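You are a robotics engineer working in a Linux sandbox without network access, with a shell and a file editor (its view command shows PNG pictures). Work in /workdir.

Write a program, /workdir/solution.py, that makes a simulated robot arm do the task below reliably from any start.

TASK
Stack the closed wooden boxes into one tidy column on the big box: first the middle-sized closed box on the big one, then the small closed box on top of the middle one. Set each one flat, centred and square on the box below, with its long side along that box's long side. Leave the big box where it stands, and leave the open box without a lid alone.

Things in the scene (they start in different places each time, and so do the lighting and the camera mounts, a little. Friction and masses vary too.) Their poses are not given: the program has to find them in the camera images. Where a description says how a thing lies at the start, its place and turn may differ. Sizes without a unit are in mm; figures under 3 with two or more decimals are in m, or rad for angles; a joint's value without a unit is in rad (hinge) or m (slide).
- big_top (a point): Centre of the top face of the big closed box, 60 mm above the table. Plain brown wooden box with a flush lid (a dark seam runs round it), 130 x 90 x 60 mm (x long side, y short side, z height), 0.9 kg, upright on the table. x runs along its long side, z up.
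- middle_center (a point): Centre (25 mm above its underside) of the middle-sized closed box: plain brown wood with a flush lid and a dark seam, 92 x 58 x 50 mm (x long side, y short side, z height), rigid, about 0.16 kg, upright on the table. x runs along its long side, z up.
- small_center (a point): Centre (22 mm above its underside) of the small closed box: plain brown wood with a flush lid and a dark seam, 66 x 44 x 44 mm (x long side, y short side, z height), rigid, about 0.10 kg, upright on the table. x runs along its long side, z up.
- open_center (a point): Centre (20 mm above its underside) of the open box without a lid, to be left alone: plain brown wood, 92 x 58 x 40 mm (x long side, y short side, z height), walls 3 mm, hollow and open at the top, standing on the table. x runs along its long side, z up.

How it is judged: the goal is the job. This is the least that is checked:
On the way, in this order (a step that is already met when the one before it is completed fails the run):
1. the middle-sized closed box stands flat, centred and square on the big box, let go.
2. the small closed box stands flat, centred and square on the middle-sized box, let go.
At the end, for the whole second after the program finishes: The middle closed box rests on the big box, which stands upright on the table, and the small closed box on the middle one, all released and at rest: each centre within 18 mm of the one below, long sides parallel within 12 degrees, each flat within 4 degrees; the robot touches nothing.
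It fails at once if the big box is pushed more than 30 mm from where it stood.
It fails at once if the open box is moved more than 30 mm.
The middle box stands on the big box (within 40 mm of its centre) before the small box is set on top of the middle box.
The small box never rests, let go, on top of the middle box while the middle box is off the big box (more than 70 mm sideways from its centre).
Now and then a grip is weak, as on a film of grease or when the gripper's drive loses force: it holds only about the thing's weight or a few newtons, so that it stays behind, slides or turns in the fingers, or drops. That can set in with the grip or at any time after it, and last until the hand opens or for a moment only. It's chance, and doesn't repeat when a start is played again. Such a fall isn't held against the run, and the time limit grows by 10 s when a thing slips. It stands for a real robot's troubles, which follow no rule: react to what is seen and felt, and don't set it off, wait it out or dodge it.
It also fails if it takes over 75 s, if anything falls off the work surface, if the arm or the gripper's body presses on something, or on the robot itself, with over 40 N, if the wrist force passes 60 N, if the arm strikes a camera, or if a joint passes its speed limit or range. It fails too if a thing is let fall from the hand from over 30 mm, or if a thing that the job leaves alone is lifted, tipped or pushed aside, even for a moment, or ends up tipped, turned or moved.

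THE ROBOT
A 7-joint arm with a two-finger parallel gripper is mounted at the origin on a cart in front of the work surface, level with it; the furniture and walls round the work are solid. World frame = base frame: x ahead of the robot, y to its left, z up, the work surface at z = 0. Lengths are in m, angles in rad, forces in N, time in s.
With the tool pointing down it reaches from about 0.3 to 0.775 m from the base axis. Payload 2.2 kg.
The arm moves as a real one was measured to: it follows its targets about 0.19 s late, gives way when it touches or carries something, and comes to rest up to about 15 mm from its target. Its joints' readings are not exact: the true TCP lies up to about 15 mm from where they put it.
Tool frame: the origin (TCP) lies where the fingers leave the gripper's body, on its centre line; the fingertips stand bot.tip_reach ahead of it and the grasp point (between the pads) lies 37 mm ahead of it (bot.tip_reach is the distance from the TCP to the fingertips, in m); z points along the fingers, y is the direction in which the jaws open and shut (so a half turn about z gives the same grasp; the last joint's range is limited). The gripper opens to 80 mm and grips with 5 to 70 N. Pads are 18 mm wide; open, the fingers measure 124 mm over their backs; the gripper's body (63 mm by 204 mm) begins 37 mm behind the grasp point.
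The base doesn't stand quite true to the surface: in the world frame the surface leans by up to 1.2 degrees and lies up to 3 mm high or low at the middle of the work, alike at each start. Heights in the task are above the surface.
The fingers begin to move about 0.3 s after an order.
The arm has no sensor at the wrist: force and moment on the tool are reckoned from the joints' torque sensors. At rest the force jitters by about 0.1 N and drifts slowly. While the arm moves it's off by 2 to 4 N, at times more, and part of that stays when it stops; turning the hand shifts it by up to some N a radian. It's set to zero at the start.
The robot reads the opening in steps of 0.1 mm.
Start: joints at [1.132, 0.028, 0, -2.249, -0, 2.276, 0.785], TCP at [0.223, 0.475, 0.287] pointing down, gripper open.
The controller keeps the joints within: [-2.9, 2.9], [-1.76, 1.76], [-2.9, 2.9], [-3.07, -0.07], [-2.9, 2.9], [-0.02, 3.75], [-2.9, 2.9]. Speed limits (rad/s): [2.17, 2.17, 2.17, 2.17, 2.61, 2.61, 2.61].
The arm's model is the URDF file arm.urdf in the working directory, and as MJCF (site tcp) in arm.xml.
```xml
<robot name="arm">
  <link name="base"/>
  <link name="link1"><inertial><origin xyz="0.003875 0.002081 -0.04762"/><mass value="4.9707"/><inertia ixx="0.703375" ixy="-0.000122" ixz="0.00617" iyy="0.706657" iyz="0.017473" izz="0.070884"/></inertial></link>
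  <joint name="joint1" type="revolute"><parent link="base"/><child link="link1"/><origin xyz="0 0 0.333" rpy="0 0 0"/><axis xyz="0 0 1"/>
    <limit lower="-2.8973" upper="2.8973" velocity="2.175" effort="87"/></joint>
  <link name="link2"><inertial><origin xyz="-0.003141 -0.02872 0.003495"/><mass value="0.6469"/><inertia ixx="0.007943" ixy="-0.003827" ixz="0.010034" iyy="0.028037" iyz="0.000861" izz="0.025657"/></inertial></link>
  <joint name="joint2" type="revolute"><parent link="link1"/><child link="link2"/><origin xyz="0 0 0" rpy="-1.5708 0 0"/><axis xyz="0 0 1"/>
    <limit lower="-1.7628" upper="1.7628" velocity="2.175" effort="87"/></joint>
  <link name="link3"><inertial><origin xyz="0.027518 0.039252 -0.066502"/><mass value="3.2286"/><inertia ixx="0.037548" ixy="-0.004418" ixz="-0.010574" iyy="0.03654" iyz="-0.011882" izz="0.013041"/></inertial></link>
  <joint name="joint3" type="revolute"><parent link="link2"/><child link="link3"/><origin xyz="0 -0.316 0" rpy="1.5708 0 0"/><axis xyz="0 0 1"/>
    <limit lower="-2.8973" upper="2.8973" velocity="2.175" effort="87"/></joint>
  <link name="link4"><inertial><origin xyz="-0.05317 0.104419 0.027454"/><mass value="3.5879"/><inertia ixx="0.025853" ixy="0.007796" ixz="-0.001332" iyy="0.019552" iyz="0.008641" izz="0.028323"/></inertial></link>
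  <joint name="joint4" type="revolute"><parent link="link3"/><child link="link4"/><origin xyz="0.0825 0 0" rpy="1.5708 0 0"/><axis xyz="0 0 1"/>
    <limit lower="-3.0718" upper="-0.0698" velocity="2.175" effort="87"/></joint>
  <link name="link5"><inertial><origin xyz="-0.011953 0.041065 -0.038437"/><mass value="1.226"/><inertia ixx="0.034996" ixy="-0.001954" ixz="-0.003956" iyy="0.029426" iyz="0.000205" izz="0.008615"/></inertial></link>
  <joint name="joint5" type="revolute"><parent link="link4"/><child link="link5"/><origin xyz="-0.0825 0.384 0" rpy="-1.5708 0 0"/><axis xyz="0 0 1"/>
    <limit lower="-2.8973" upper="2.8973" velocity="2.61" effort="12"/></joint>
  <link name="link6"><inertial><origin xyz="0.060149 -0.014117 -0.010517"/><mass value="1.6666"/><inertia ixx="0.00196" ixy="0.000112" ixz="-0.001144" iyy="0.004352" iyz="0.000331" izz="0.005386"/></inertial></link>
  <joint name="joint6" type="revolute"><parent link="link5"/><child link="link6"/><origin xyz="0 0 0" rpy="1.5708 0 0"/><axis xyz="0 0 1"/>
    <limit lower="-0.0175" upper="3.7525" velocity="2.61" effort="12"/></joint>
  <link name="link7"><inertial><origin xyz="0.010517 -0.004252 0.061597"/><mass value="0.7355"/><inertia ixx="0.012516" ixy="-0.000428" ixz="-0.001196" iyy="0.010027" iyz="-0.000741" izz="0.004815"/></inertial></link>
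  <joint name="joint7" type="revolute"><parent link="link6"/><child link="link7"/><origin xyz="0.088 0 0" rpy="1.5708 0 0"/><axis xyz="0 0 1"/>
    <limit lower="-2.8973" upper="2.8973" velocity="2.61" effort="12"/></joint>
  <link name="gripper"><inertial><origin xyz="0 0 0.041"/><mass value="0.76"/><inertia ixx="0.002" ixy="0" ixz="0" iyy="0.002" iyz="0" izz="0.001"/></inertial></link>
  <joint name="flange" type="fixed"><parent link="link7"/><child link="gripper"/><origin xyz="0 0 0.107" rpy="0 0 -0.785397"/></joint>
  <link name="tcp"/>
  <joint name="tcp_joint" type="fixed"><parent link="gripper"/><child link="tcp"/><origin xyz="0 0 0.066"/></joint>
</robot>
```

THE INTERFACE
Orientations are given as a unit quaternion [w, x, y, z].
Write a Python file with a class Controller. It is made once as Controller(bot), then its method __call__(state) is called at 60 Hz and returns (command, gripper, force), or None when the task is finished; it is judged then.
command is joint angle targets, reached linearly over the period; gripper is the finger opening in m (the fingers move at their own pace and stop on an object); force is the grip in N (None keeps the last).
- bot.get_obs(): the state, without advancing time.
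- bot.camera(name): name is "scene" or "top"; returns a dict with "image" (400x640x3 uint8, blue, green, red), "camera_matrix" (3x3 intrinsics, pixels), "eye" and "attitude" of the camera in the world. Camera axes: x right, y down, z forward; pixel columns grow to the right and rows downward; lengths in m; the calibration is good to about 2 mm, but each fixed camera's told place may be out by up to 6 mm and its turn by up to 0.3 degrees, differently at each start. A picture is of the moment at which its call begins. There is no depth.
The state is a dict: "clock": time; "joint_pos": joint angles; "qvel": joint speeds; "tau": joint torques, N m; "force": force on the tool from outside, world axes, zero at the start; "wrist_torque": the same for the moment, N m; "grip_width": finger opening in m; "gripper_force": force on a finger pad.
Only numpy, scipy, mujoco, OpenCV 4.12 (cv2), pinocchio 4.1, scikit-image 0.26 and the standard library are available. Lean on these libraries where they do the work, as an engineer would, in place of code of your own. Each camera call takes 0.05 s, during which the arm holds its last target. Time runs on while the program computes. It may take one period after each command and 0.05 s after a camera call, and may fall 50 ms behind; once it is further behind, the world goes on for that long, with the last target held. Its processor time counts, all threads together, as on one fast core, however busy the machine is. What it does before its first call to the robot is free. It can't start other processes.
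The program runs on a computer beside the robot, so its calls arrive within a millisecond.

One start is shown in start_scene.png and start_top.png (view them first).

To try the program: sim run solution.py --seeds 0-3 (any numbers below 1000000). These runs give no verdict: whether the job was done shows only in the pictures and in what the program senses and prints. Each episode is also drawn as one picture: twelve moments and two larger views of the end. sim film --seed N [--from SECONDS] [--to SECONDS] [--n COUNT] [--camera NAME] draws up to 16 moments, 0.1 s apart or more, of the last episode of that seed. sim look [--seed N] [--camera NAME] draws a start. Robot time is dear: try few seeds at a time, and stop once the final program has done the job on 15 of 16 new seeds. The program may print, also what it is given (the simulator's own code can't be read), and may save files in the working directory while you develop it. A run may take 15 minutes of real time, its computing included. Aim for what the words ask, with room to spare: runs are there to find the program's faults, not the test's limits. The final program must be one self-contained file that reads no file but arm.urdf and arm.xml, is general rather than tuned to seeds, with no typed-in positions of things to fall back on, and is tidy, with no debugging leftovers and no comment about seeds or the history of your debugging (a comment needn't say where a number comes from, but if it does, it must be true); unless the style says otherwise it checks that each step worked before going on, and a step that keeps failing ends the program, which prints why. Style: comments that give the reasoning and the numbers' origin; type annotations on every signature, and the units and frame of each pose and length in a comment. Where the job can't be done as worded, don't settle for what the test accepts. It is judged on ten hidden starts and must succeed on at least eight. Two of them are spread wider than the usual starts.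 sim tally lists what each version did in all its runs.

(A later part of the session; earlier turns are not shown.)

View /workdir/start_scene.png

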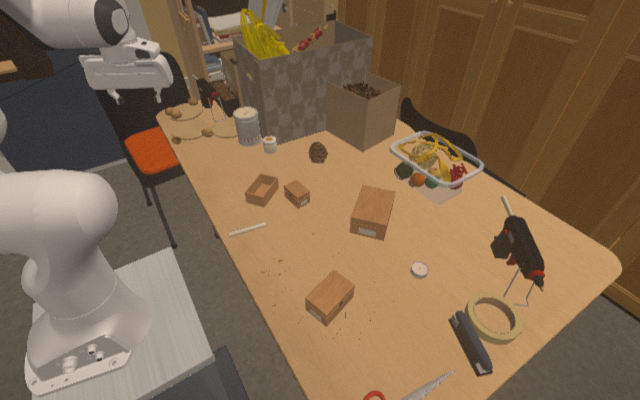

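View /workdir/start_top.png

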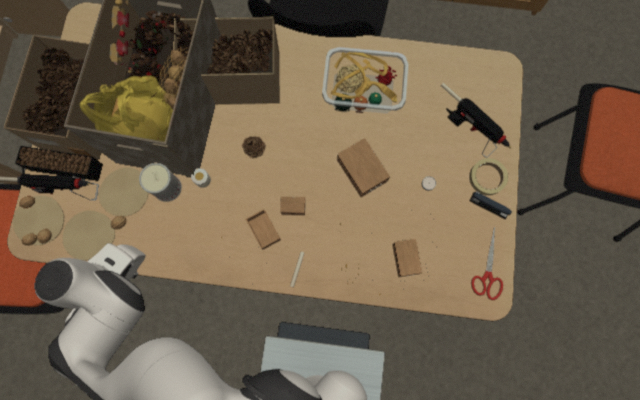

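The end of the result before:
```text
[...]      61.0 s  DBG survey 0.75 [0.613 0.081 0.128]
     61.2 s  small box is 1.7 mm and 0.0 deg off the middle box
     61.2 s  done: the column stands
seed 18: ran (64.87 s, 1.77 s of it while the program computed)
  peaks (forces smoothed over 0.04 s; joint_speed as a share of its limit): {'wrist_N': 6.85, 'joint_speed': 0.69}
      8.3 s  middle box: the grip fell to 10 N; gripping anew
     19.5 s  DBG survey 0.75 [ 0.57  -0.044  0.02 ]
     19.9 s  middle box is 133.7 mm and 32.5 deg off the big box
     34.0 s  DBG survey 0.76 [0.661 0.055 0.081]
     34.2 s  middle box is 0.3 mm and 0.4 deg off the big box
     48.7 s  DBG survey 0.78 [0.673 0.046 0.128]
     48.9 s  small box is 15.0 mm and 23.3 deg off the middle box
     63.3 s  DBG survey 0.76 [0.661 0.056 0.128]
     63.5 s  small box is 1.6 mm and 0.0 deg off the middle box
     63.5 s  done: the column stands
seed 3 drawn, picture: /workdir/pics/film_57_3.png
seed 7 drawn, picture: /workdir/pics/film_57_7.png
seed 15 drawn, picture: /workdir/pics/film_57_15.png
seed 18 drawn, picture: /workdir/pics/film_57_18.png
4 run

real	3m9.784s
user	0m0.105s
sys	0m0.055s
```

```bash
cd /workdir; sed -i '/DBG/d; /^        before = self.hand()\[0\]$/d' part_arm.py; cat part_vision.py part_arm.py > solution.py; awk 'length>110{print FILENAME": "FNR": "length}' solution.py; wc -l solution.py; sed -n 1,480p solution.py
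```

```bash
cd /workdir; sed -n '480,$p' solution.py
```

```text
solution.py: 204: 111
solution.py: 898: 113
solution.py: 960: 111
1009 solution.py
"""Stack the middle-sized closed box on the big one, and the small box on top.

1. Cuboids are fitted to the edges in both cameras, which also matches the cameras up.
2. Above each box the cameras find the hand itself (wrist cap, finger pads), so that hand
   and boxes are known in one frame in spite of the inexact joint readings.
3. The box is gripped, carried over and lowered until its support is felt.
4. The arm withdraws and looks. A box that was lost or sits badly is fetched again.

Units are m, rad, N and s, and px in pictures. "World" is the robot's base frame.
"""

from __future__ import annotations

import itertools
from collections import deque
from collections.abc import Callable, Generator, Sequence
from dataclasses import dataclass, replace
from typing import Any

import cv2
import mujoco
import numpy as np
from scipy.spatial.transform import Rotation
from skimage.feature import peak_local_max

Array = np.ndarray

# Box sizes (long side, short side, height) in m, from the task.
SIZES = {
    "big": np.array([0.130, 0.090, 0.060]),
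    "middle": np.array([0.092, 0.058, 0.050]),
    "small": np.array([0.066, 0.044, 0.044]),
    "open": np.array([0.092, 0.058, 0.040]),
}
WEIGHTS = {"middle": 1.6, "small": 1.0}  # N, from the task's masses
UP = np.array([0.0, 0.0, 1.0])


class TaskFailure(Exception):
    """A step cannot be done; the message says why."""


# ------------------------------------------------------------------ geometry


def about_z(angle: float) -> Array:
    """Rotation matrix for a turn of `angle` rad about z."""
    c, s = np.cos(angle), np.sin(angle)
    return np.array([[c, -s, 0.0], [s, c, 0.0], [0.0, 0.0, 1.0]])


def heading(vector: Array) -> float:
    """Direction of a world vector seen from above, in rad from +x."""
    return float(np.arctan2(vector[1], vector[0]))


def half_turn_wrap(angle: float) -> float:
    """`angle` (rad) folded into +-90 degrees: boxes and jaws repeat every half turn."""
    return float((angle + np.pi / 2) % np.pi - np.pi / 2)


def grid(*axes: Sequence[float] | Array) -> Array:
    """Every combination of the given values, one per row."""
    return np.stack(np.meshgrid(*axes, indexing="ij"), -1).reshape(-1, len(axes))


@dataclass(frozen=True)
class Box:
    """A cuboid: one of the wooden boxes, or a part of the hand."""

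    size: Array  # m, along its own x, y, z
    centre: Array  # m, world
    rot: Array  # own axes -> world

    @property
    def yaw(self) -> float:
        """Heading of its own x axis, rad, world."""
        return heading(self.rot[:, 0])

    @property
    def top(self) -> float:
        """World height of the middle of its upper face, m."""
        return float(self.centre[2] + self.size[2] / 2)

    def to_world(self, points: Array) -> Array:
        """Points (m) from its own frame to the world."""
        return self.centre + points @ self.rot.T

    def moved(self, step: Array) -> Box:
        """Shifted by step[:3] (m, world) and turned by step[3] (rad) about world z."""
        return Box(self.size, self.centre + step[:3], about_z(step[3]) @ self.rot)

    def distance(self, points: Array) -> Array:
        """Signed distance (m) of world points from its surface, negative inside."""
        over = np.abs((points - self.centre) @ self.rot) - self.size / 2
        return np.linalg.norm(np.maximum(over, 0), axis=-1) + np.minimum(over.max(-1), 0)

    def hides(self, eye: Array, points: Array, margin: float) -> Array:
        """Whether, grown by `margin` (m), it lies between `eye` and each point (m, world)."""
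        start = (eye - self.centre) @ self.rot
        ray = (points - eye) @ self.rot + 1e-12
        half = self.size / 2 + margin
        a, b = (-half - start) / ray, (half - start) / ray
        enter, leave = np.minimum(a, b).max(-1), np.maximum(a, b).min(-1)
        return (enter < leave) & (enter < 1)


@dataclass(frozen=True)
class View:
    """A picture with the camera that took it."""

    image: Array  # float32, blue-green-red
    matrix: Array  # intrinsics, px
    eye: Array  # m, world
    rot: Array  # camera axes -> world

    def project(self, points: Array) -> Array:
        """World points (m) to pixels (column, row)."""
        h = (points - self.eye) @ self.rot @ self.matrix.T
        return h[..., :2] / h[..., 2:]

    def moved(self, step: Array) -> View:
        """The camera shifted by step[:3] (m) and turned by step[3:] (rad), world axes."""
        turn = Rotation.from_rotvec(step[3:]).as_matrix()
        return replace(self, eye=self.eye + step[:3], rot=turn @ self.rot)

    def sample(self, pixels: Array) -> Array:
        """Interpolated colours at an array of (column, row) pixels."""
        flat = pixels.reshape(len(pixels), -1, 2).astype(np.float32)
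        colours = cv2.remap(self.image, flat, None, cv2.INTER_LINEAR,
                            borderMode=cv2.BORDER_REPLICATE)
        return colours.reshape(*pixels.shape[:-1], 3)


def jacobian(function: Callable[[Array], Array], count: int) -> Array:
    """Derivative at zero of a vector function of `count` small lengths or angles."""
    base = function(np.zeros(count))
    return np.stack([(function(1e-5 * e) - base) / 1e-5 for e in np.eye(count)], -1)


# ------------------------------------------------------------------ fitting boxes to edges
# A lid can have nearly the table's colour, so boxes are found by their edges, not by
# colour. The light comes from above: side faces are darker than lids and table.

OFFSETS = np.arange(-10.0, 10.01, 0.5)  # px across an edge at which evidence is kept
PIECES = 3  # stretches per edge, so that a partly hidden edge still counts
CLEAR_EDGE = 3.0  # grey levels per px that count as half an edge; noise gives under 1


@dataclass(frozen=True)
class Edges:
    """What one view shows across the visible stretches of a box's edges."""

    local: Array  # middle of each stretch, m, box frame
    pixel: Array  # where the assumed pose puts it, px
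    normal: Array  # unit direction across it in the picture
    slope: Array  # grey levels per px at each of OFFSETS

    def shift(self, view: View, box: Box) -> Array:
        """How far (px) across itself each stretch moves for another camera or box pose."""
        return ((view.project(box.to_world(self.local)) - self.pixel) * self.normal).sum(1)

    def evidence(self, shift: Array) -> Array:
        """Edge evidence (0..1) of each stretch at `shift` px; leading axes broadcast."""
        index = np.clip(np.rint((shift - OFFSETS[0]) / 0.5), 0, len(OFFSETS) - 1).astype(int)
        return (self.slope / (self.slope + CLEAR_EDGE))[np.arange(len(self.local)), index]

    def peaks(self) -> tuple[Array, Array]:
        """Offset (px) of the image edge nearest each stretch, and its weight (0..1)."""
        rows = np.arange(len(self.local))
        best = (self.slope * np.exp(-0.5 * (OFFSETS / 1.5) ** 2))[:, 1:-1].argmax(1) + 1
        for _ in range(2):  # the window pulls towards zero: climb to the true summit
            rise = self.slope[rows[:, None], best[:, None] + [-1, 0, 1]].argmax(1) - 1
            best = np.clip(best + rise, 1, len(OFFSETS) - 2)
        a, b, c = (self.slope[rows, best + k] for k in (-1, 0, 1))
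        found = OFFSETS[best] + np.clip(0.25 * (a - c) / np.minimum(a - 2 * b + c, -1e-6), -0.5, 0.5)
        return found, b / (b + CLEAR_EDGE) / (1 + (found / 0.8) ** 2)


def trace_edges(view: View, box: Box, blockers: Sequence[Box]) -> Edges:
    """Read the picture across each edge of `box` that the blockers leave in sight."""
    half = box.size / 2
    eye = (view.eye - box.centre) @ box.rot
    along = np.linspace(-0.9, 0.9, PIECES * 5).reshape(PIECES, 5)
    samples, dark_sides = [], []
    for axis, signs in itertools.product(range(3), itertools.product((-1, 1), repeat=2)):
        faces = list(zip([k for k in range(3) if k != axis], signs))
        seen = [(k, s) for k, s in faces if s * eye[k] > half[k]]
        sides = [(k, s) for k, s in seen if k != 2]
        if not seen or len(sides) == 2:  # hidden, or between two equally dark faces
            continue
        points = np.zeros((PIECES, 5, 3))
        points[..., axis] = along * half[axis]
        for k, s in faces:
            points[..., k] = s * half[k]
        samples.append(points)
        dark_sides += [np.eye(3)[sides[0][0]] * sides[0][1] * half if sides else np.zeros(3)] * PIECES
    local, dark = np.concatenate(samples), np.array(dark_sides)
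    world = box.to_world(local)
    pixels = view.project(world)
    tangent = pixels[:, -1] - pixels[:, 0]
    length = np.linalg.norm(tangent, axis=1)
    normal = tangent[:, ::-1] * [1, -1] / (length[:, None] + 1e-9)
    normal *= np.where(((pixels[:, 2] - view.project(box.to_world(dark))) * normal).sum(1) < 0, -1, 1)[:, None]

    across = np.arange(OFFSETS[0] - 0.5, OFFSETS[-1] + 0.51, 0.5)
    profile = view.sample(pixels[:, :, None] + across[:, None] * normal[:, None, None]).mean(1)
    change = profile[:, 2:] - profile[:, :-2]  # over one px, away from the dark face
    slope = np.where(dark.any(1)[:, None], np.maximum(change.mean(-1), 0),
                     np.sqrt((change ** 2).mean(-1)))

    keep = length > 1.2  # px; an edge seen end-on has no usable direction
    for blocker in blockers:
        # Shrunk by 1 mm, so that it does not hide the edges of a box it merely touches.
        keep &= ~blocker.hides(view.eye, world, -0.001).any(1)
    return Edges(local[keep, 2], pixels[keep, 2], normal[keep], slope[keep])


@dataclass(frozen=True)
class Fit:
    """A box pose and how well the pictures bear it out."""

    box: Box
    support: float  # mean edge evidence along its visible edges, 0..1


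def fit_box(views: Sequence[View], guess: Box, spread: Array, blockers: Sequence[Box] = (),
            slack: float = 0.0) -> Fit:
    """Fit position and yaw within +-`spread` (x, y, z in m, yaw in rad, world) of `guess`.

    A grid search picks the right edges (the seam and the labels make false ones), and
    weighted least squares then refines the pose. `slack` (px) lets the last view slide
    sideways, for cameras that are not yet matched to each other.
    """
    def linearised(box: Box) -> list[tuple[Edges, Array]]:
        traced = []
        for view in views:
            edges = trace_edges(view.moved(slide * sideways) if view is views[-1] else view,
                                box, blockers)
            rows = jacobian(lambda s: edges.shift(view, box.moved(s)), 4)
            traced.append((edges, np.c_[rows, edges.normal[:, 0] * (view is views[-1])]))
        return traced

    sideways = np.r_[0, 0, 0, -views[-1].rot[:, 1] / views[-1].matrix[0, 0]]  # per px
    slide, limits = 0.0, np.r_[spread, slack]
    # Grid steps: just under one px (2.7 mm on the table in both cameras), 3 degrees, 1 px.
    counts = np.rint(limits / [0.002, 0.002, 0.002, 0.05, 1.0]).astype(int)
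    steps = grid(*[np.linspace(-a, a, 2 * n + 1) if n else [0.0] for a, n in zip(limits, counts)])
    score = sum(edges.evidence(steps @ rows.T).sum(1) for edges, rows in linearised(guess))
    total = steps[np.argmax(score - 0.3 * ((steps / (limits + 1e-9)) ** 2).sum(1))]

    prior = np.diag(1 / (limits + 1e-6) ** 2)
    for _ in range(3):
        slide = total[4]
        traced = linearised(guess.moved(total))
        rows = np.vstack([rows for _, rows in traced])
        found, weight = np.hstack([edges.peaks() for edges, _ in traced])
        weighted = rows.T * weight / 0.4 ** 2  # a good stretch is read to about 0.4 px
        total = total + np.linalg.solve(weighted @ rows + prior, weighted @ found - prior @ total)
    evidence = np.hstack([edges.evidence(np.zeros(len(edges.local))) for edges, _ in traced])
    return Fit(guess.moved(total), float(evidence.sum() / max(len(evidence), 1)))


# ------------------------------------------------------------------ searching the table

CELL = 0.003  # m per cell of the plan view, about one top-camera pixel
PLAN_X = np.arange(0.22, 0.86, CELL)  # m, world: the arm's reach plus half a box
PLAN_Y = np.arange(-0.56, 0.56, CELL)


def propose(top: View, size: Array, floor: float, count: int) -> list[Box]:
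    """The likeliest places of a box of `size` (m) standing at world height `floor` (m).

    The top picture is redrawn as a plan at the lid's height and matched at every yaw with
    a rectangle that has edges on its outline and none in its middle.
    """
    cells = grid(PLAN_X, PLAN_Y, [floor + size[2]]).reshape(len(PLAN_X), len(PLAN_Y), 3)
    plan = cv2.GaussianBlur(top.sample(top.project(cells)), (0, 0), 0.7)
    dx, dy = np.gradient(plan, axis=(0, 1))
    xx, xy, yy = (dx * dx).mean(-1), (dx * dy).mean(-1), (dy * dy).mean(-1)

    def evidence(direction: Array) -> Array:
        c, s = float(direction[0]), float(direction[1])
        slope = np.sqrt(np.maximum(c * c * xx + 2 * c * s * xy + s * s * yy, 0))
        return slope / (slope + CLEAR_EDGE / 2)

    pad = int(np.hypot(*size[:2]) / 2 / CELL) + 2

    def mean_at(padded: Array, spots: Array) -> Array:
        """For every cell, the mean of the plan at the given offsets (m, world) from it."""
        return sum(padded[i:i + len(PLAN_X), j:j + len(PLAN_Y)]
                   for i, j in np.rint(spots / CELL).astype(int) + pad) / len(spots)

    along = np.linspace(-0.42, 0.42, 8)
    rims = grid([-0.5, 0.5], along), grid(along, [-0.5, 0.5])
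    inside = grid([-0.2, 0.0, 0.2], [-0.1, 0.0, 0.1])  # clear of the open box's inner walls
    yaws = np.arange(0, np.pi, np.pi / 24)
    scores = np.zeros((len(yaws), len(PLAN_X), len(PLAN_Y)), np.float32)
    for score, yaw in zip(scores, yaws):
        axes = about_z(yaw)[:2, :2]
        for rim, direction in zip(rims, axes.T):
            padded = np.pad(evidence(direction), pad)
            score += mean_at(padded, rim * size[:2] @ axes.T) - mean_at(padded, inside * size[:2] @ axes.T)
    best, turn = np.max(scores, 0), np.argmax(scores, 0)
    return [Box(size, cells[i, j] - UP * size[2] / 2, about_z(yaws[turn[i, j]]))
            for i, j in peak_local_max(best, min_distance=5, num_peaks=count)]


def lid_roughness(scene: View, box: Box, blockers: Sequence[Box]) -> float:
    """Relative spread of brightness over the upper face in the oblique view.

    A lid is even; the open box shows its dark inner walls and bright floor there.
    """
    span = np.linspace(-0.36, 0.36, 9)
    points = box.to_world(grid(span, span, [0.5]) * box.size)
    for blocker in blockers:
        points = points[~blocker.hides(scene.eye, points, 0.002)]
    if len(points) < 9:
        return 0.0
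    grey = scene.sample(scene.project(points)).mean(-1)
    return float(grey.std() / grey.mean())


def overlaps(box: Box, others: Sequence[Box]) -> bool:
    """Whether the core of `box` reaches into one of the others."""
    core = box.to_world(grid(*[[-0.3, 0.0, 0.3]] * 3) * box.size)
    return any(other.distance(core).min() < 0 for other in others)


# In sample pictures real boxes had a support of 0.64 to 0.87 and an empty lid 0.45 at most.
MIN_SUPPORT = 0.48
SURE_SUPPORT = 0.56
LID_ROUGHNESS = 0.10  # in sample pictures lids gave at most 0.1, the open box at least 0.11


def identify_boxes(top: View, scene: View) -> dict[str, Box]:
    """Find all four boxes on the table, with the cameras as told."""
    found: dict[str, Box] = {}
    # Largest first, because a corner of a large box can pass for a small one.
    for name in ("big", "middle", "open", "small"):
        best, best_merit = None, -np.inf
        for guess in propose(top, SIZES[name], 0.0, 5):
            if overlaps(guess, list(found.values())):
                continue
            # Camera errors and the table's lean add up to some 20 mm of apparent height.
            fit = fit_box([top, scene], guess, np.array([0.008, 0.008, 0.02, 0.1]),
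                          list(found.values()), slack=4.0)
            rough = lid_roughness(scene, fit.box, list(found.values()))
            merit = fit.support + 2 * (min(rough, LID_ROUGHNESS) if name == "open" else -rough)
            if fit.support > MIN_SUPPORT and merit > best_merit:
                best, best_merit = fit.box, merit
        if best is None:
            raise TaskFailure(f"the {name} box is not to be seen on the table")
        found[name] = best
    return found


def match_cameras(views: Sequence[View], boxes: Sequence[Box]) -> tuple[Array, list[Box], Array]:
    """Adjust the cameras and the boxes together, so that both pictures tell one story.

    Returns a correction per camera (see View.moved), the boxes, and the table's plane as
    (height in m under the middle of the work, slope along x, slope along y), world frame.
    """
    # Standard deviations: the task's bounds (6 mm, 0.3 deg; 3 mm, 1.2 deg) over sqrt(3).
    sigma = np.r_[([0.0035] * 3 + [0.003] * 3) * len(views), 0.003, 0.012, 0.012,
                  [0.02, 0.02, 0.02, 0.2] * len(boxes)]
    plane = slice(6 * len(views), 6 * len(views) + 3)
    x = np.zeros(len(sigma))
    for round_ in range(4):
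        cameras = [view.moved(x[6 * i:6 * i + 6]) for i, view in enumerate(views)]
        placed = [box.moved(step) for box, step in zip(boxes, x[plane.stop:].reshape(-1, 4))]
        hessian, pull = np.diag(sigma ** -2), -x / sigma ** 2
        for b, box in enumerate(placed):
            own = slice(plane.stop + 4 * b, plane.stop + 4 * b + 4)
            others = placed[:b] + placed[b + 1:]
            # While the cameras still disagree, each view needs a pose of its own to trace.
            for i, camera in enumerate(cameras):
                seen = box if round_ else fit_box([camera], box, np.array([0.012, 0.012, 0, 0]), others).box
                edges = trace_edges(camera, seen, others)
                found, weight = edges.peaks()
                rows = np.zeros((len(found), len(x)))
                rows[:, 6 * i:6 * i + 6] = jacobian(lambda s: edges.shift(camera.moved(s), box), 6)
                rows[:, own] = jacobian(lambda s: edges.shift(camera, box.moved(s)), 4)
                hessian += rows.T * weight / 0.4 ** 2 @ rows
                pull += rows.T * weight / 0.4 ** 2 @ (found - edges.shift(camera, box))
            row = np.zeros(len(x))  # every box stands on the one plane, within 0.5 mm
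            row[plane], row[own.start + 2] = -plane_terms(box.centre), 1.0
            gap = box.centre[2] - box.size[2] / 2 - plane_terms(box.centre) @ x[plane]
            hessian += np.outer(row, row) / 0.0005 ** 2
            pull -= row * gap / 0.0005 ** 2
        x += np.linalg.solve(hessian, pull)
    placed = [box.moved(step) for box, step in zip(boxes, x[plane.stop:].reshape(-1, 4))]
    return x[:plane.start].reshape(-1, 6), placed, x[plane]


def plane_terms(point: Array) -> Array:
    """Multipliers of the table plane's three numbers at a world point (m)."""
    return np.array([1.0, point[0] - PLAN_X.mean(), point[1] - PLAN_Y.mean()])


def find_clutter(top: View, scene: View, boxes: Sequence[Box]) -> Array:
    """Points (m, world) that other things may fill, up to the height at which the hand works.

    A point is free if either camera sees bare table, or one of the boxes, through it. Things
    stand on the table, so whatever lies above a free point is taken to be free too.
    """
    around = np.vstack([box.centre * [1, 1, 0] + grid(*[[-0.09, 0.0, 0.09]] * 2, [0.0]) for box in boxes])
    heights = np.arange(0.012, 0.12, 0.008)
    points = grid(PLAN_X[::2], PLAN_Y[::2], heights)
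    filled = np.ones(len(points), bool)
    for view in (top, scene):
        table = np.median(view.sample(view.project(around)), axis=0)
        # Wood grain and uneven light stay within a quarter of the table's colour.
        strange = np.abs(view.image / table - 1).max(-1) > 0.25
        outlines = np.zeros(strange.shape, np.uint8)
        for box in boxes:
            corners = view.project(box.to_world(grid(*[[-0.5, 0.5]] * 3) * (box.size + 0.008)))
            cv2.fillConvexPoly(outlines, cv2.convexHull(np.rint(corners).astype(np.int32)), 1)
        column, row = np.rint(view.project(points)).clip(0, np.array(strange.shape[::-1]) - 1).astype(int).T
        on_box = outlines[row, column] > 0
        maybe = strange[row, column] & ~on_box
        if view is scene:  # the oblique view cannot clear what is behind a box
            maybe[on_box] = np.any([box.hides(view.eye, points[on_box], 0.004) for box in boxes], axis=0)
        filled &= maybe
    return points[np.logical_and.accumulate(filled.reshape(-1, len(heights)), axis=1).ravel()]


# ------------------------------------------------------------------ seeing the hand


def locate_dark(view: View, shapes: Sequence[Array]) -> tuple[Array, float]:
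    """Where dark grey convex shapes (corner points in m, world) really are in the picture.

    Returns their shift from the expected place (px) and the edge evidence there (0..1).
    """
    spots, normals = [], []
    for shape in shapes:
        hull = cv2.convexHull(view.project(shape).astype(np.float32))[:, 0].astype(float)
        for a, b in zip(hull, np.roll(hull, -1, 0)):
            length = np.linalg.norm(b - a)
            normal = (b - a)[::-1] * [1, -1] / length
            normal *= np.sign(normal @ (a - hull.mean(0)))
            for t in (np.arange(round(length)) + 0.5) / max(round(length), 1):
                spots.append(a + t * (b - a))
                normals.append(normal)
    stride = max(1, len(spots) // 50)
    spots, normals = np.array(spots[::stride]), np.array(normals[::stride])

    def tone(pixels: Array) -> Array:
        """Brightness, with brown counted as bright so that shaded wood is not mistaken."""
        colour = view.sample(pixels)
        return colour[..., 1] + np.abs(colour[..., 2] - colour[..., 0])

    shift = np.zeros(2)
    for reach, count in ((14.0, 29), (1.0, 11)):
        shifts = shift + grid(*[np.linspace(-reach, reach, count)] * 2)
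        at = spots + shifts[:, None]
        inner, outer = tone(at - 0.9 * normals), tone(at + 0.9 * normals)
        # Contrast saturates, or the bright table would outpull the grey finger beside it.
        scores = np.tanh((outer - inner) / (0.5 * inner + 1)).mean(1)
        shift = shifts[scores.argmax()]
    return shift, float(scores.max())


# ------------------------------------------------------------------ the arm and its hand
# The "hand frame" is the tool frame moved forward to the grasp point between the pads.

PERIOD = 1 / 60  # s
GRASP_AHEAD = 0.037  # m from the TCP to the grasp point
FULL_OPENING = 0.080  # m
GRIP_FORCE = 40.0  # N, some 25 times the middle box's weight
DOWN = np.diag([1.0, -1.0, -1.0])  # hand axes -> world when pointing down at yaw 0
SPEED_LIMITS = np.array([2.17] * 4 + [2.61] * 3)  # rad/s

# From a least-squares fit to pictures of the hand, upright and tilted, in both cameras:
# true angle minus reading of each joint (rad), and the dark round cap on top of the wrist
# (m and rad, frame of link 6, whose y axis points away from the hand).
READING_ERRORS = np.array([-0.0036, 0.0099, 0.0049, -0.0057, 0.0210, 0.0019, 0.0])
CAP_CENTRE = np.array([0.0903, 0.0747, 0.0008])
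CAP_RADIUS = 0.0328
```

```text
CAP_RADIUS = 0.0328
CAP_TILT = -0.19

# Response of the arm, fitted to a logged free motion: joint springs (N m/rad) plus a
# spring at the hand (N/m, N m/rad), against dry friction (N m; joints 3 and 5 guessed).
JOINT_SPRINGS = np.diag([40.0, 30.0, 50.0, 25.0, 35.0, 25.0, 10.0])
HAND_SPRINGS = np.diag([400.0] * 3 + [15.0] * 3)
FRICTION = np.array([0.85, 0.72, 0.7, 0.5, 0.7, 0.9, 0.26])
LAG_TICKS = 12  # the task's 0.19 s


def hand_parts(point: Array, rot: Array, opening: float) -> list[Box]:
    """Body and fingers as cuboids, for the hand frame at `point` (m), `rot` (world)."""
    parts = [((0.063, 0.204, 0.090), (0.0, 0.0, -0.082))]
    for side in (-1, 1):  # a finger is 22 mm thick at its root and some 15 mm at its tip
        parts.append(((0.021, 0.022, 0.028), (0.0, side * (opening / 2 + 0.011), -0.023)))
        parts.append(((0.018, 0.015, 0.018), (0.0, side * (opening / 2 + 0.0075), 0.0)))
    return [Box(np.array(size), point + rot @ at, rot) for size, at in parts]


class Arm:
    """Kinematics, corrected by what the cameras see of the hand, and the outer servo loop."""

    def __init__(self) -> None:
        self.model = mujoco.MjModel.from_xml_path("arm.xml")
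        self.data = mujoco.MjData(self.model)
        # Errors of the seven joint readings (rad) and of the cameras' common origin (m,
        # world). The fit left about 4 mrad of doubt per joint; the cameras differ each start.
        self.error = np.r_[READING_ERRORS, 0.0, 0.0, 0.0]
        self.covariance = np.diag([0.004 ** 2] * 7 + [0.003 ** 2] * 3)
        self.load = 0.0  # N, weight of the box in the hand
        self.recent: deque[Array] = deque(maxlen=LAG_TICKS + 1)
        self.trim = np.zeros(7)  # rad

    def pose(self, joints: Array, change: Array | float = 0.0) -> tuple[Array, Array]:
        """Hand frame (m, rotation; world) at the given readings, with `error` + `change`."""
        error = self.error + change
        self.data.qpos[:] = joints + error[:7]
        mujoco.mj_kinematics(self.model, self.data)
        rot = self.data.site("tcp").xmat.reshape(3, 3).copy()
        return self.data.site("tcp").xpos + GRASP_AHEAD * rot[:, 2] + error[7:], rot

    def motion_matrix(self, point: Array) -> Array:
        """6x7 Jacobian of a point (m, world) on the hand, at the last pose computed."""
        matrix = np.zeros((6, 7))
        mujoco.mj_comPos(self.model, self.data)
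        mujoco.mj_jac(self.model, self.data, matrix[:3], matrix[3:], point - self.error[7:],
                      self.model.body("gripper").id)
        return matrix

    def solve(self, joints: Array, point: Array, rot: Array) -> Array:
        """Readings near `joints` that put the hand frame at `point` (m), `rot` (world)."""
        joints = joints.copy()
        moving = [0, 1, 3, 4, 5, 6]  # joint 3 stays put, which keeps the elbow up
        for _ in range(2):
            at, facing = self.pose(joints)
            miss = np.r_[point - at, Rotation.from_matrix(rot @ facing.T).as_rotvec()]
            matrix = self.motion_matrix(at)[:, moving]
            joints[moving] += np.linalg.solve(matrix.T @ matrix + 1e-5 * np.eye(6), matrix.T @ miss)
        return np.clip(joints, self.model.jnt_range[:, 0] + 0.08, self.model.jnt_range[:, 1] - 0.08)

    def command(self, wanted: Array, measured: Array) -> Array:
        """Joint targets that make the readings follow `wanted` in spite of friction.

        Three quarters of the friction are fed forward: all of it could make the arm hunt.
        A weak proportional term and a small, slow trim take up the rest.
        """
        speed = (wanted - self.recent[-1]) / PERIOD if self.recent else np.zeros(7)
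        self.recent.append(wanted)
        miss = self.recent[0] - measured
        self.trim = np.clip(self.trim + 2.0 * PERIOD * np.clip(miss, -0.004, 0.004), -0.01, 0.01)
        point, rot = self.pose(measured)
        matrix = self.motion_matrix(point - 0.103 * rot[:, 2])  # the spring acts at the flange
        torque = 0.75 * FRICTION * np.tanh((miss + 0.15 * speed) / 0.003) + self.load * matrix[2]
        push = np.linalg.solve(JOINT_SPRINGS + matrix.T @ HAND_SPRINGS @ matrix, torque)
        return wanted + push + 0.3 * np.clip(miss, -0.03, 0.03) + self.trim

    def cap(self, joints: Array, change: Array) -> list[Array]:
        """Rim of the wrist's cap (m, world)."""
        self.pose(joints, change)
        link = self.data.body("link6")
        angle = np.linspace(0, 2 * np.pi, 20, endpoint=False)
        rim = CAP_CENTRE + CAP_RADIUS * np.c_[np.cos(angle), 0 * angle, np.sin(angle)] @ about_z(CAP_TILT).T
        return [link.xpos + rim @ link.xmat.reshape(3, 3).T + (self.error + change)[7:]]

    def pads(self, joints: Array, opening: float, change: Array) -> list[Array]:
        """Corners (m, world) of the two dark finger pads, 18 mm square and 8 mm thick."""
        point, rot = self.pose(joints, change)
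        faces = np.array([opening / 2, opening / 2 + 0.008])
        return [point + grid([-0.009, 0.009], side * faces, [-0.009, 0.009]) @ rot.T for side in (-1, 1)]

    def learn(self, view: View, marker: Callable[[Array], list[Array]], min_evidence: float,
              noise: float) -> bool:
        """Kalman update of `error` from a dark marker, seen to `noise` px; False if unseen."""
        shift, evidence = locate_dark(view, marker(np.zeros(10)))
        rows = jacobian(lambda c: view.project(np.vstack(marker(c))).mean(0), 10)
        spread = rows @ self.covariance @ rows.T + noise ** 2 * np.eye(2)
        if evidence < min_evidence or shift @ np.linalg.solve(spread, shift) > 5 ** 2:
            return False
        gain = self.covariance @ rows.T @ np.linalg.inv(spread)
        self.error += gain @ shift
        self.covariance -= gain @ rows @ self.covariance
        # The errors need not be the same all over the table: never stop learning.
        self.covariance[7:, 7:] += 0.0005 ** 2 * np.eye(3)
        return True


# ------------------------------------------------------------------ choosing a grasp


@dataclass(frozen=True)
class Grasp:
    """A top-down grasp."""

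    point: Array  # grasp point, m, world
    yaw: float  # heading of the hand's x axis, rad, world; the jaws close across it
    width: float  # of the box between the pads, m
    opening: float  # of the fingers on the way down, m


def choose_grasp(box: Box, others: Sequence[Box], clutter: Array, blocked: Sequence[Grasp]) -> Grasp:
    """The grasp that best combines room round the box with room from its neighbours.

    `clutter` holds points (m, world) to keep off; `blocked` are grasps that met something.
    """
    lattice = grid(*[np.linspace(-0.5, 0.5, n) for n in (5, 13, 3)])
    clutter = clutter[np.linalg.norm((clutter - box.centre)[:, :2], axis=1) < 0.13]
    best, best_cost = None, np.inf
    for across in (1, 0):  # the box's own axis along which the jaws close
        width = float(box.size[across])
        yaw = box.yaw + (0.0 if across else np.pi / 2)
        openings = {min(width + 2 * play, FULL_OPENING) for play in (0.018, 0.011, 0.007, 0.005)}
        # Depth is that of the grasp point under the lid; 19 mm leaves 18 mm to the body.
        for opening, depth, offset in itertools.product(openings, (0.019, 0.012),
                                                        (0.0, -0.012, 0.012, -0.022, 0.022)):
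            if opening < width + 0.009 or abs(offset) > box.size[1 - across] / 2 - 0.015:
                continue
            point = np.r_[box.centre[:2], box.top - depth] + offset * about_z(yaw)[:, 0]
            parts = hand_parts(point, about_z(yaw) @ DOWN, opening)
            skin = np.vstack([part.to_world(lattice * part.size) for part in parts])
            clearance = min(float(other.distance(skin).min()) for other in others)
            if clearance < 0:
                continue
            # Gaps under 12 mm count, the more the tighter; then a deep, centred grip.
            tight = np.maximum(0.012 - np.array([clearance, (opening - width) / 2]), 0)
            cost = (tight ** 2).sum() / 0.003 + offset ** 2 / 0.04 - 0.3 * depth + 0.02 * width
            # Two views overestimate the clutter, so it costs but does not forbid.
            cost += 0.005 * np.log1p(sum(int((part.distance(clutter) < 0.004).sum()) for part in parts))
            cost += sum(0.01 * ((old.width == width) + (old.opening == opening) / 2
                                + (np.linalg.norm(old.point - point) < 0.005)) for old in blocked)
            if cost < best_cost:
                best, best_cost = Grasp(point, yaw, width, opening), cost
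    if best is None:
        raise TaskFailure("no room for the hand beside the box")
    return best


def resting_on(base: Box, size: Array) -> Box:
    """A box of `size` (m) centred and square on `base`."""
    return Box(size, np.r_[base.centre[:2], base.top + size[2] / 2], base.rot)


def misfit(box: Box, base: Box) -> tuple[float, float]:
    """How far `box` is from centred (m) and from square (rad) over `base`."""
    return (float(np.linalg.norm((box.centre - base.centre)[:2])),
            abs(half_turn_wrap(box.yaw - base.yaw)))


# ------------------------------------------------------------------ the job

Steps = Generator[None, None, Any]  # a routine that yields once per control period
Leg = tuple[Array, float]  # grasp point (m) and hand yaw (rad) to move to, world

TIME_LIMIT = 75.0  # s
TRANSFER_TIME = 17.0  # s for one pick, place and check, as timed in trials
TRIES = 4  # per box
NEAT = (0.005, np.radians(3))  # m, rad: a box further out is set again if time allows
GOOD = (0.012, np.radians(8))  # m, rad: two thirds of what the task tolerates
CARRY_GAP = 0.030  # m under a carried box: more than the 28 mm it can slide in the fingers


class Setback(Exception):
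    """One try went wrong in a way that a fresh look and another try can mend."""


class WeakGrip(Setback):
    """The pads lost their force while the box was still over the place it came from."""


class Controller:
    """Runs the job as one generator, advanced once per control period."""

    def __init__(self, bot: Any) -> None:
        cv2.setNumThreads(1)
        self.bot = bot
        self.arm = Arm()
        self.state: dict[str, Any] = {}
        self.wanted = np.zeros(7)  # joint readings to follow, rad
        self.opening = FULL_OPENING  # m
        self.grasp: Grasp | None = None  # while a box is in the hand
        self.may_regrip = False  # whether a weak grip should interrupt the lift
        self.blocked: list[Grasp] = []  # grasps of the present box that met something
        self.lift_forces: deque[float] = deque(maxlen=15)  # upward force on the hand, N
        self.corrections = {"top": np.zeros(6), "scene": np.zeros(6)}  # see View.moved
        self.table = np.zeros(3)  # see match_cameras
        self.boxes: dict[str, Box] = {}
        self.clutter = np.zeros((0, 3))  # m, world
        self.scene_eye = np.zeros(3)  # m, world
        self.lookout = np.zeros(3)  # m, world: from here the arm hides no box
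        self.job = self.run()

    def __call__(self, state: dict[str, Any]) -> tuple[Array, float, float] | None:
        self.state = state
        self.lift_forces.append(state["force"][2])
        try:
            next(self.job)
        except StopIteration:
            return None
        return self.arm.command(self.wanted, state["joint_pos"]), self.opening, GRIP_FORCE

    def say(self, text: str) -> None:
        print(f"{self.state['clock']:5.1f} s  {text}")

    # ---- the plan

    def run(self) -> Steps:
        self.wanted = self.state["joint_pos"].copy()
        self.lookout = self.hand()[0]
        try:
            self.first_survey()
            yield
            yield from self.stack("middle", "big")
            yield from self.stack("small", "middle")
            if not self.seated("middle", "big", GOOD):
                raise TaskFailure("the middle box has shifted under the small one")
            self.say("done: the column stands")
        except TaskFailure as failure:
            self.say(f"giving up: {failure}")

    def stack(self, name: str, base: str) -> Steps:
        """Set one box on another, looking after each try, until it sits well."""
        self.blocked = []
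        for tries in range(1, TRIES + 1):
            try:
                yield from self.transfer(name, base)
            except Setback as setback:
                self.say(f"{name} box: {setback}")
            yield from self.withdraw()
            self.survey(name, base)
            yield
            offset, turn = misfit(self.boxes[name], self.boxes[base])
            self.say(f"{name} box is {offset * 1e3:.1f} mm and {np.degrees(turn):.1f} deg off the {base} box")
            # Polishing may not use up the time of the work still to do.
            spare = TIME_LIMIT - self.state["clock"] - TRANSFER_TIME * (3 if name == "middle" else 1)
            if self.seated(name, base, NEAT if spare > 0 and tries < TRIES else GOOD):
                return
        raise TaskFailure(f"the {name} box is not well seated after {TRIES} tries")

    def seated(self, name: str, base: str, tolerance: tuple[float, float]) -> bool:
        """Whether a box was last seen on `base` within `tolerance` (m, rad)."""
        box, below = self.boxes[name], self.boxes[base]
        offset, turn = misfit(box, below)
        gap = box.centre[2] - resting_on(below, box.size).centre[2]
        return abs(gap) < 0.006 and offset < tolerance[0] and turn < tolerance[1]

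    def transfer(self, name: str, base: str) -> Steps:
        """One try at picking a box up and setting it on `base`; it ends with the hand open."""
        box, below = self.boxes[name], self.boxes[base]
        grasp = choose_grasp(box, self.others(name), self.clutter, self.blocked)
        yield from self.approach(box, grasp)
        goal = resting_on(below, box.size)
        rise = max(other.top for other in self.others(name)) + CARRY_GAP - below.top
        try:
            for regrips_left in (2, 1, 0):
                held = yield from self.grip(box, grasp, WEIGHTS[name])
                target, yaw = self.hand_for(held, goal)
                above = target + rise * UP
                self.may_regrip = regrips_left > 0
                try:
                    yield from self.move((np.r_[grasp.point[:2], above[2]], self.yaw()), (above, yaw))
                    break
                except WeakGrip as weak:
                    self.say(f"{name} box: {weak}; gripping anew")
                    yield from self.set_down(grasp.point, self.yaw())
                    yield from self.release(grasp)
                    yield from self.move((grasp.point, self.yaw()))
            self.may_regrip = False

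            yield from self.wait(0.4)
            self.calibrate(with_pads=False)
            yield from self.set_down(target, yaw)
        except Setback:
            yield from self.release(grasp)
            raise
        yield from self.release(grasp)

    def approach(self, box: Box, grasp: Grasp) -> Steps:
        """Find the hand in the pictures above the box, then go down round it."""
        highest = max(other.top for other in self.boxes.values())
        hover = np.r_[grasp.point[:2], max(box.top + 0.045, highest + 0.03)]
        # The pads show best with the jaws across the line of sight; 20 degrees off will do.
        sight = heading(hover - self.scene_eye)
        show = sight + np.clip(half_turn_wrap(grasp.yaw - sight), -0.35, 0.35)
        self.opening = FULL_OPENING
        # The wide margin centres joint 7, leaving it free to turn either way from here.
        yield from self.move((hover, self.reachable_yaw(show, hover, margin=1.3)))
        yield from self.wait(0.4)
        if not self.calibrate(with_pads=True):
            self.say("the hand was not clearly seen; going by its last estimate and by touch")
        self.opening = grasp.opening
        yaw = self.reachable_yaw(grasp.yaw, hover, margin=0.4)
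        yield from self.move((hover, yaw))
        yield from self.settle()
        # At 60 mm/s a measured knock on the table gave 19 N, half of what is allowed.
        if (yield from self.lower(grasp.point, yaw, 0.06, 8.0)):
            self.blocked.append(grasp)
            raise Setback("the hand met something on the way down")

    def grip(self, box: Box, grasp: Grasp, weight: float) -> Steps:
        """Close on a box of `weight` (N); returns the box as it sits in the hand frame."""
        yield from self.settle()
        yield from self.work_fingers(0.0)
        width = self.state["grip_width"]
        if abs(width - grasp.width) > 0.004:
            raise Setback(f"the fingers closed to {width * 1e3:.0f} mm, not {grasp.width * 1e3:.0f} mm")
        self.grasp, self.arm.load = grasp, weight
        # Closing centred and squared the box across the jaws; along them it stayed put.
        point, rot = self.hand()
        squared = about_z(heading(rot[:, 0]) - grasp.yaw + box.yaw)
        return Box(box.size, (box.centre - point) @ rot * [1, 0, 1], rot.T @ squared)

    def set_down(self, target: Array, yaw: float) -> Steps:
        """Lower the box until it is borne; expected with the hand at `target` (m, world)."""
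        height = np.clip(self.arm.pose(self.wanted)[0][2] - target[2], 0.0, CARRY_GAP)
        yield from self.move((target + height * UP, yaw))
        yield from self.settle()
        # The box may have slid down in the fingers, so the whole gap is crossed by feel. A
        # touch well above the target is believed only if a second push gets no further.
        for _ in range(3):
            before = self.hand()[0][2]
            if not (yield from self.lower(target - 0.010 * UP, yaw, 0.025, 4.0)):
                self.say("no firm support felt: the box is sliding up between the fingers")
                return
            yield from self.wait(0.2)
            after = self.hand()[0][2]
            if after < target[2] + 0.005 or before - after < 0.001:
                return

    def release(self, grasp: Grasp) -> Steps:
        """Open as far as on the way in, for which there is known to be room."""
        self.grasp, self.may_regrip, self.arm.load = None, False, 0.0
        yield from self.work_fingers(grasp.opening)

    def withdraw(self) -> Steps:
        """Rise clear of everything and go where the cameras see the whole table."""
        point, yaw = self.arm.pose(self.wanted)[0], self.yaw()
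        up = np.r_[point[:2], max(point[2] + 0.06, self.lookout[2] - 0.05)]
        yield from self.move((up, yaw), (self.lookout, yaw + heading(self.lookout) - heading(up)))

    # ---- looking

    def look(self, camera: str, frames: int) -> View:
        """A view from the named camera, with `frames` pictures averaged against noise."""
        shots = [self.bot.camera(camera) for _ in range(frames)]
        image = np.mean([shot["image"] for shot in shots], axis=0, dtype=np.float32)
        rot = Rotation.from_quat(shots[0]["attitude"], scalar_first=True).as_matrix()
        view = View(cv2.GaussianBlur(image, (0, 0), 0.6), shots[0]["camera_matrix"], shots[0]["eye"], rot)
        return view.moved(self.corrections[camera])

    def first_survey(self) -> None:
        """Find the boxes, and use them to match the cameras to each other."""
        views = [self.look("top", 2), self.look("scene", 2)]
        found = identify_boxes(*views)
        corrections, boxes, self.table = match_cameras(views, list(found.values()))
        self.corrections = dict(zip(("top", "scene"), corrections))
        self.boxes = dict(zip(found, boxes))
        self.scene_eye = views[1].eye
        self.clutter = find_clutter(views[0].moved(corrections[0]), views[1].moved(corrections[1]), boxes)
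        for name, box in self.boxes.items():
            self.say(f"{name} box at x {box.centre[0]:.3f} m, y {box.centre[1]:.3f} m, "
                     f"yaw {np.degrees(box.yaw):.0f} deg")

    def survey(self, name: str, base: str) -> None:
        """Find the box just handled, wherever it is, and look again at the column under it."""
        views = [self.look("top", 2), self.look("scene", 2)]
        size, others = SIZES[name], self.others(name)
        near = np.array([0.012, 0.012, 0.003, 0.15])

        def judge(guess: Box) -> Fit:
            fit = fit_box(views, guess, near, others)
            fit = fit_box(views, fit.box, near / 3, others)
            return replace(fit, support=fit.support - 2 * lid_roughness(views[1], fit.box, others))

        below = self.boxes[base]
        best = judge(resting_on(below, size))
        if best.support < SURE_SUPPORT:  # left behind or dropped: search the lid and along the way
            guesses = [self.boxes[name]]
            guesses += [guess for guess in propose(views[0], size, below.top, 12)
                        if below.distance(guess.centre - UP * size[2] / 2) < 0.005]
            route = np.linspace(self.boxes[name].centre, below.centre, 12)
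            for guess in propose(views[0], size, self.table[0], 15):
                height = plane_terms(guess.centre) @ self.table + size[2] / 2
                if np.linalg.norm((route - guess.centre)[:, :2], axis=1).min() < 0.18:
                    guesses.append(replace(guess, centre=np.r_[guess.centre[:2], height]))
            fits = [judge(guess) for guess in guesses if not overlaps(guess, others)]
            best = max([best, *fits], key=lambda fit: fit.support)
        if best.support < MIN_SUPPORT:
            raise TaskFailure(f"the {name} box is not to be seen standing upright")
        self.boxes[name] = best.box
        for key in sorted({"big", base}):
            self.boxes[key] = fit_box(views, self.boxes[key], near * [1, 1, 0, 1], self.others(key)).box

    def calibrate(self, with_pads: bool) -> bool:
        """Correct the arm's model from the cap seen from above and the pads from the side."""
        joints, opening = self.bot.get_obs()["joint_pos"], self.state["grip_width"]
        seen = self.arm.learn(self.look("top", 1), lambda c: self.arm.cap(joints, c), 0.6, 0.8)
        if with_pads:
            joints = self.bot.get_obs()["joint_pos"]
            seen &= self.arm.learn(self.look("scene", 1), lambda c: self.arm.pads(joints, opening, c), 0.42, 0.4)
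        return seen

    def others(self, name: str) -> list[Box]:
        return [box for key, box in self.boxes.items() if key != name]

    # ---- moving

    def hand(self) -> tuple[Array, Array]:
        """Where the hand frame is now (m, rotation; world)."""
        return self.arm.pose(self.state["joint_pos"])

    def yaw(self) -> float:
        """The hand's wanted yaw (rad, world), counted on through whole turns like joint 7."""
        rough = self.wanted[0] - self.wanted[6] + np.pi / 4
        return rough + half_turn_wrap(heading(self.arm.pose(self.wanted)[1][:, 0]) - rough)

    def reachable_yaw(self, yaw: float, point: Array, margin: float) -> float:
        """`yaw` or a half turn from it (rad, world), whichever is nearer to the present one
        and keeps joint 7 `margin` (rad) off its stops with the hand at `point` (m, world)."""
        middle = heading(point) + np.pi / 4  # joint 7 reads zero at this yaw
        options = middle + half_turn_wrap(yaw - middle) + np.pi * np.array([-1, 0, 1])
        return float(min(options[np.abs(options - middle) < 2.9 - margin], key=lambda a: abs(a - self.yaw())))

    def hand_for(self, held: Box, goal: Box) -> Leg:
        """Where the hand must be for the held box (hand frame) to be at `goal` (world)."""
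        yaw = self.reachable_yaw(goal.yaw - heading(DOWN @ held.rot[:, 0]), goal.centre, margin=0.4)
        return goal.centre - about_z(yaw) @ DOWN @ held.centre, yaw

    def tick(self) -> Steps:
        """Let one period pass, and keep watch on the box in the hand."""
        yield
        if self.grasp is None:
            return
        if self.state["grip_width"] < self.grasp.width - 0.008:
            raise Setback("it slipped out of the fingers")
        # Once under way it is safer to carry on gently than to brake with a weak grip.
        travelled = np.linalg.norm((self.arm.pose(self.wanted)[0] - self.grasp.point)[:2])
        if self.may_regrip and travelled < 0.004 and self.state["gripper_force"] < 0.6 * GRIP_FORCE:
            self.may_regrip = False
            raise WeakGrip(f"the grip fell to {self.state['gripper_force']:.0f} N")

    def wait(self, seconds: float) -> Steps:
        for _ in range(round(seconds / PERIOD)):
            yield from self.tick()

    def follow(self, point: Array, yaw: float) -> Steps:
        """Aim the hand frame at `point` (m) and `yaw` (rad), pointing down, for one period."""
        joints = self.arm.solve(self.wanted, point, about_z(yaw) @ DOWN)
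        step = joints - self.wanted
        self.wanted = self.wanted + step / max(1.0, np.max(np.abs(step) / (0.8 * SPEED_LIMITS * PERIOD)))
        yield from self.tick()

    def move(self, *legs: Leg) -> Steps:
        """Minimum-jerk lines through the legs; each starts as the last is about to end."""
        start = np.r_[self.arm.pose(self.wanted)[0], self.yaw()]
        ends = np.array([start] + [np.r_[point, yaw] for point, yaw in legs])
        spans = np.diff(ends, axis=0)
        length = np.linalg.norm(spans[:, :3], axis=1)
        twist = np.abs(spans[:, 3] - np.diff([heading(end) for end in ends]))
        # A minimum-jerk move peaks at 1.875 d/T and 5.77 d/T^2: keep to 0.55 m/s,
        # 0.9 m/s^2 and 1.8 rad/s in joint 7.
        times = np.max([1.875 * length / 0.55, np.sqrt(5.77 * length / 0.9), 1.875 * twist / 1.8], 0).clip(0.3)
        begins = np.r_[0, np.cumsum(0.8 * times[:-1])]
        for t in np.arange(PERIOD, (begins + times).max() + PERIOD, PERIOD):
            u = np.clip((t - begins) / times, 0, 1)
            at = start + (u ** 3 * (10 - 15 * u + 6 * u * u)) @ spans
            yield from self.follow(at[:3], at[3])

    def settle(self) -> Steps:
        """Wait, for a second at most, until the hand rests within 1.5 mm sideways of its aim."""
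        yield from self.wait(LAG_TICKS * PERIOD)
        for _ in range(48):
            yield from self.tick()
            miss = np.linalg.norm((self.hand()[0] - self.arm.pose(self.wanted)[0])[:2])
            if miss < 0.0015 and np.abs(self.state["qvel"]).max() < 0.02:
                return

    def lower(self, end: Array, yaw: float, speed: float, limit: float) -> Steps:
        """Go straight to `end` (m, world) at up to `speed` (m/s); True if stopped by contact.

        Contact is `limit` N more upward force than at the start. The force reading wanders
        while the arm moves, so the hand must also have fallen behind, or the force doubled.
        """
        start = self.arm.pose(self.wanted)[0]
        zero = np.mean(self.lift_forces)
        length = max(float(np.linalg.norm(end - start)), 1e-6)
        done, pace, overtime = 0.0, 0.0, 0
        while overtime < LAG_TICKS:
            pace = min(speed, pace + 0.4 * PERIOD, np.sqrt(2 * 0.25 * (length - done)))
            done = min(done + pace * PERIOD, length)
            overtime += done == length
            yield from self.follow(start + (end - start) * done / length, yaw)
            push = np.mean(list(self.lift_forces)[-3:]) - zero
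            height = self.hand()[0][2]
            behind = height - self.arm.pose(self.arm.recent[0])[0][2]
            if push > 2 * limit or (push > limit and behind > 0.002):
                # Stay in light contact: aim 1 mm under the height reached.
                yield from self.follow(np.r_[self.arm.pose(self.wanted)[0][:2], height - 0.001], yaw)
                return True
        return False

    def work_fingers(self, opening: float) -> Steps:
        """Order an opening (m) and wait until the fingers have got there or stopped."""
        self.opening = opening
        yield from self.wait(0.35)  # they start 0.3 s after the order
        widths: deque[float] = deque(maxlen=9)
        for _ in range(90):
            yield from self.tick()
            widths.append(self.state["grip_width"])
            if len(widths) == widths.maxlen and np.ptp(widths) < 0.0003:
                return
```

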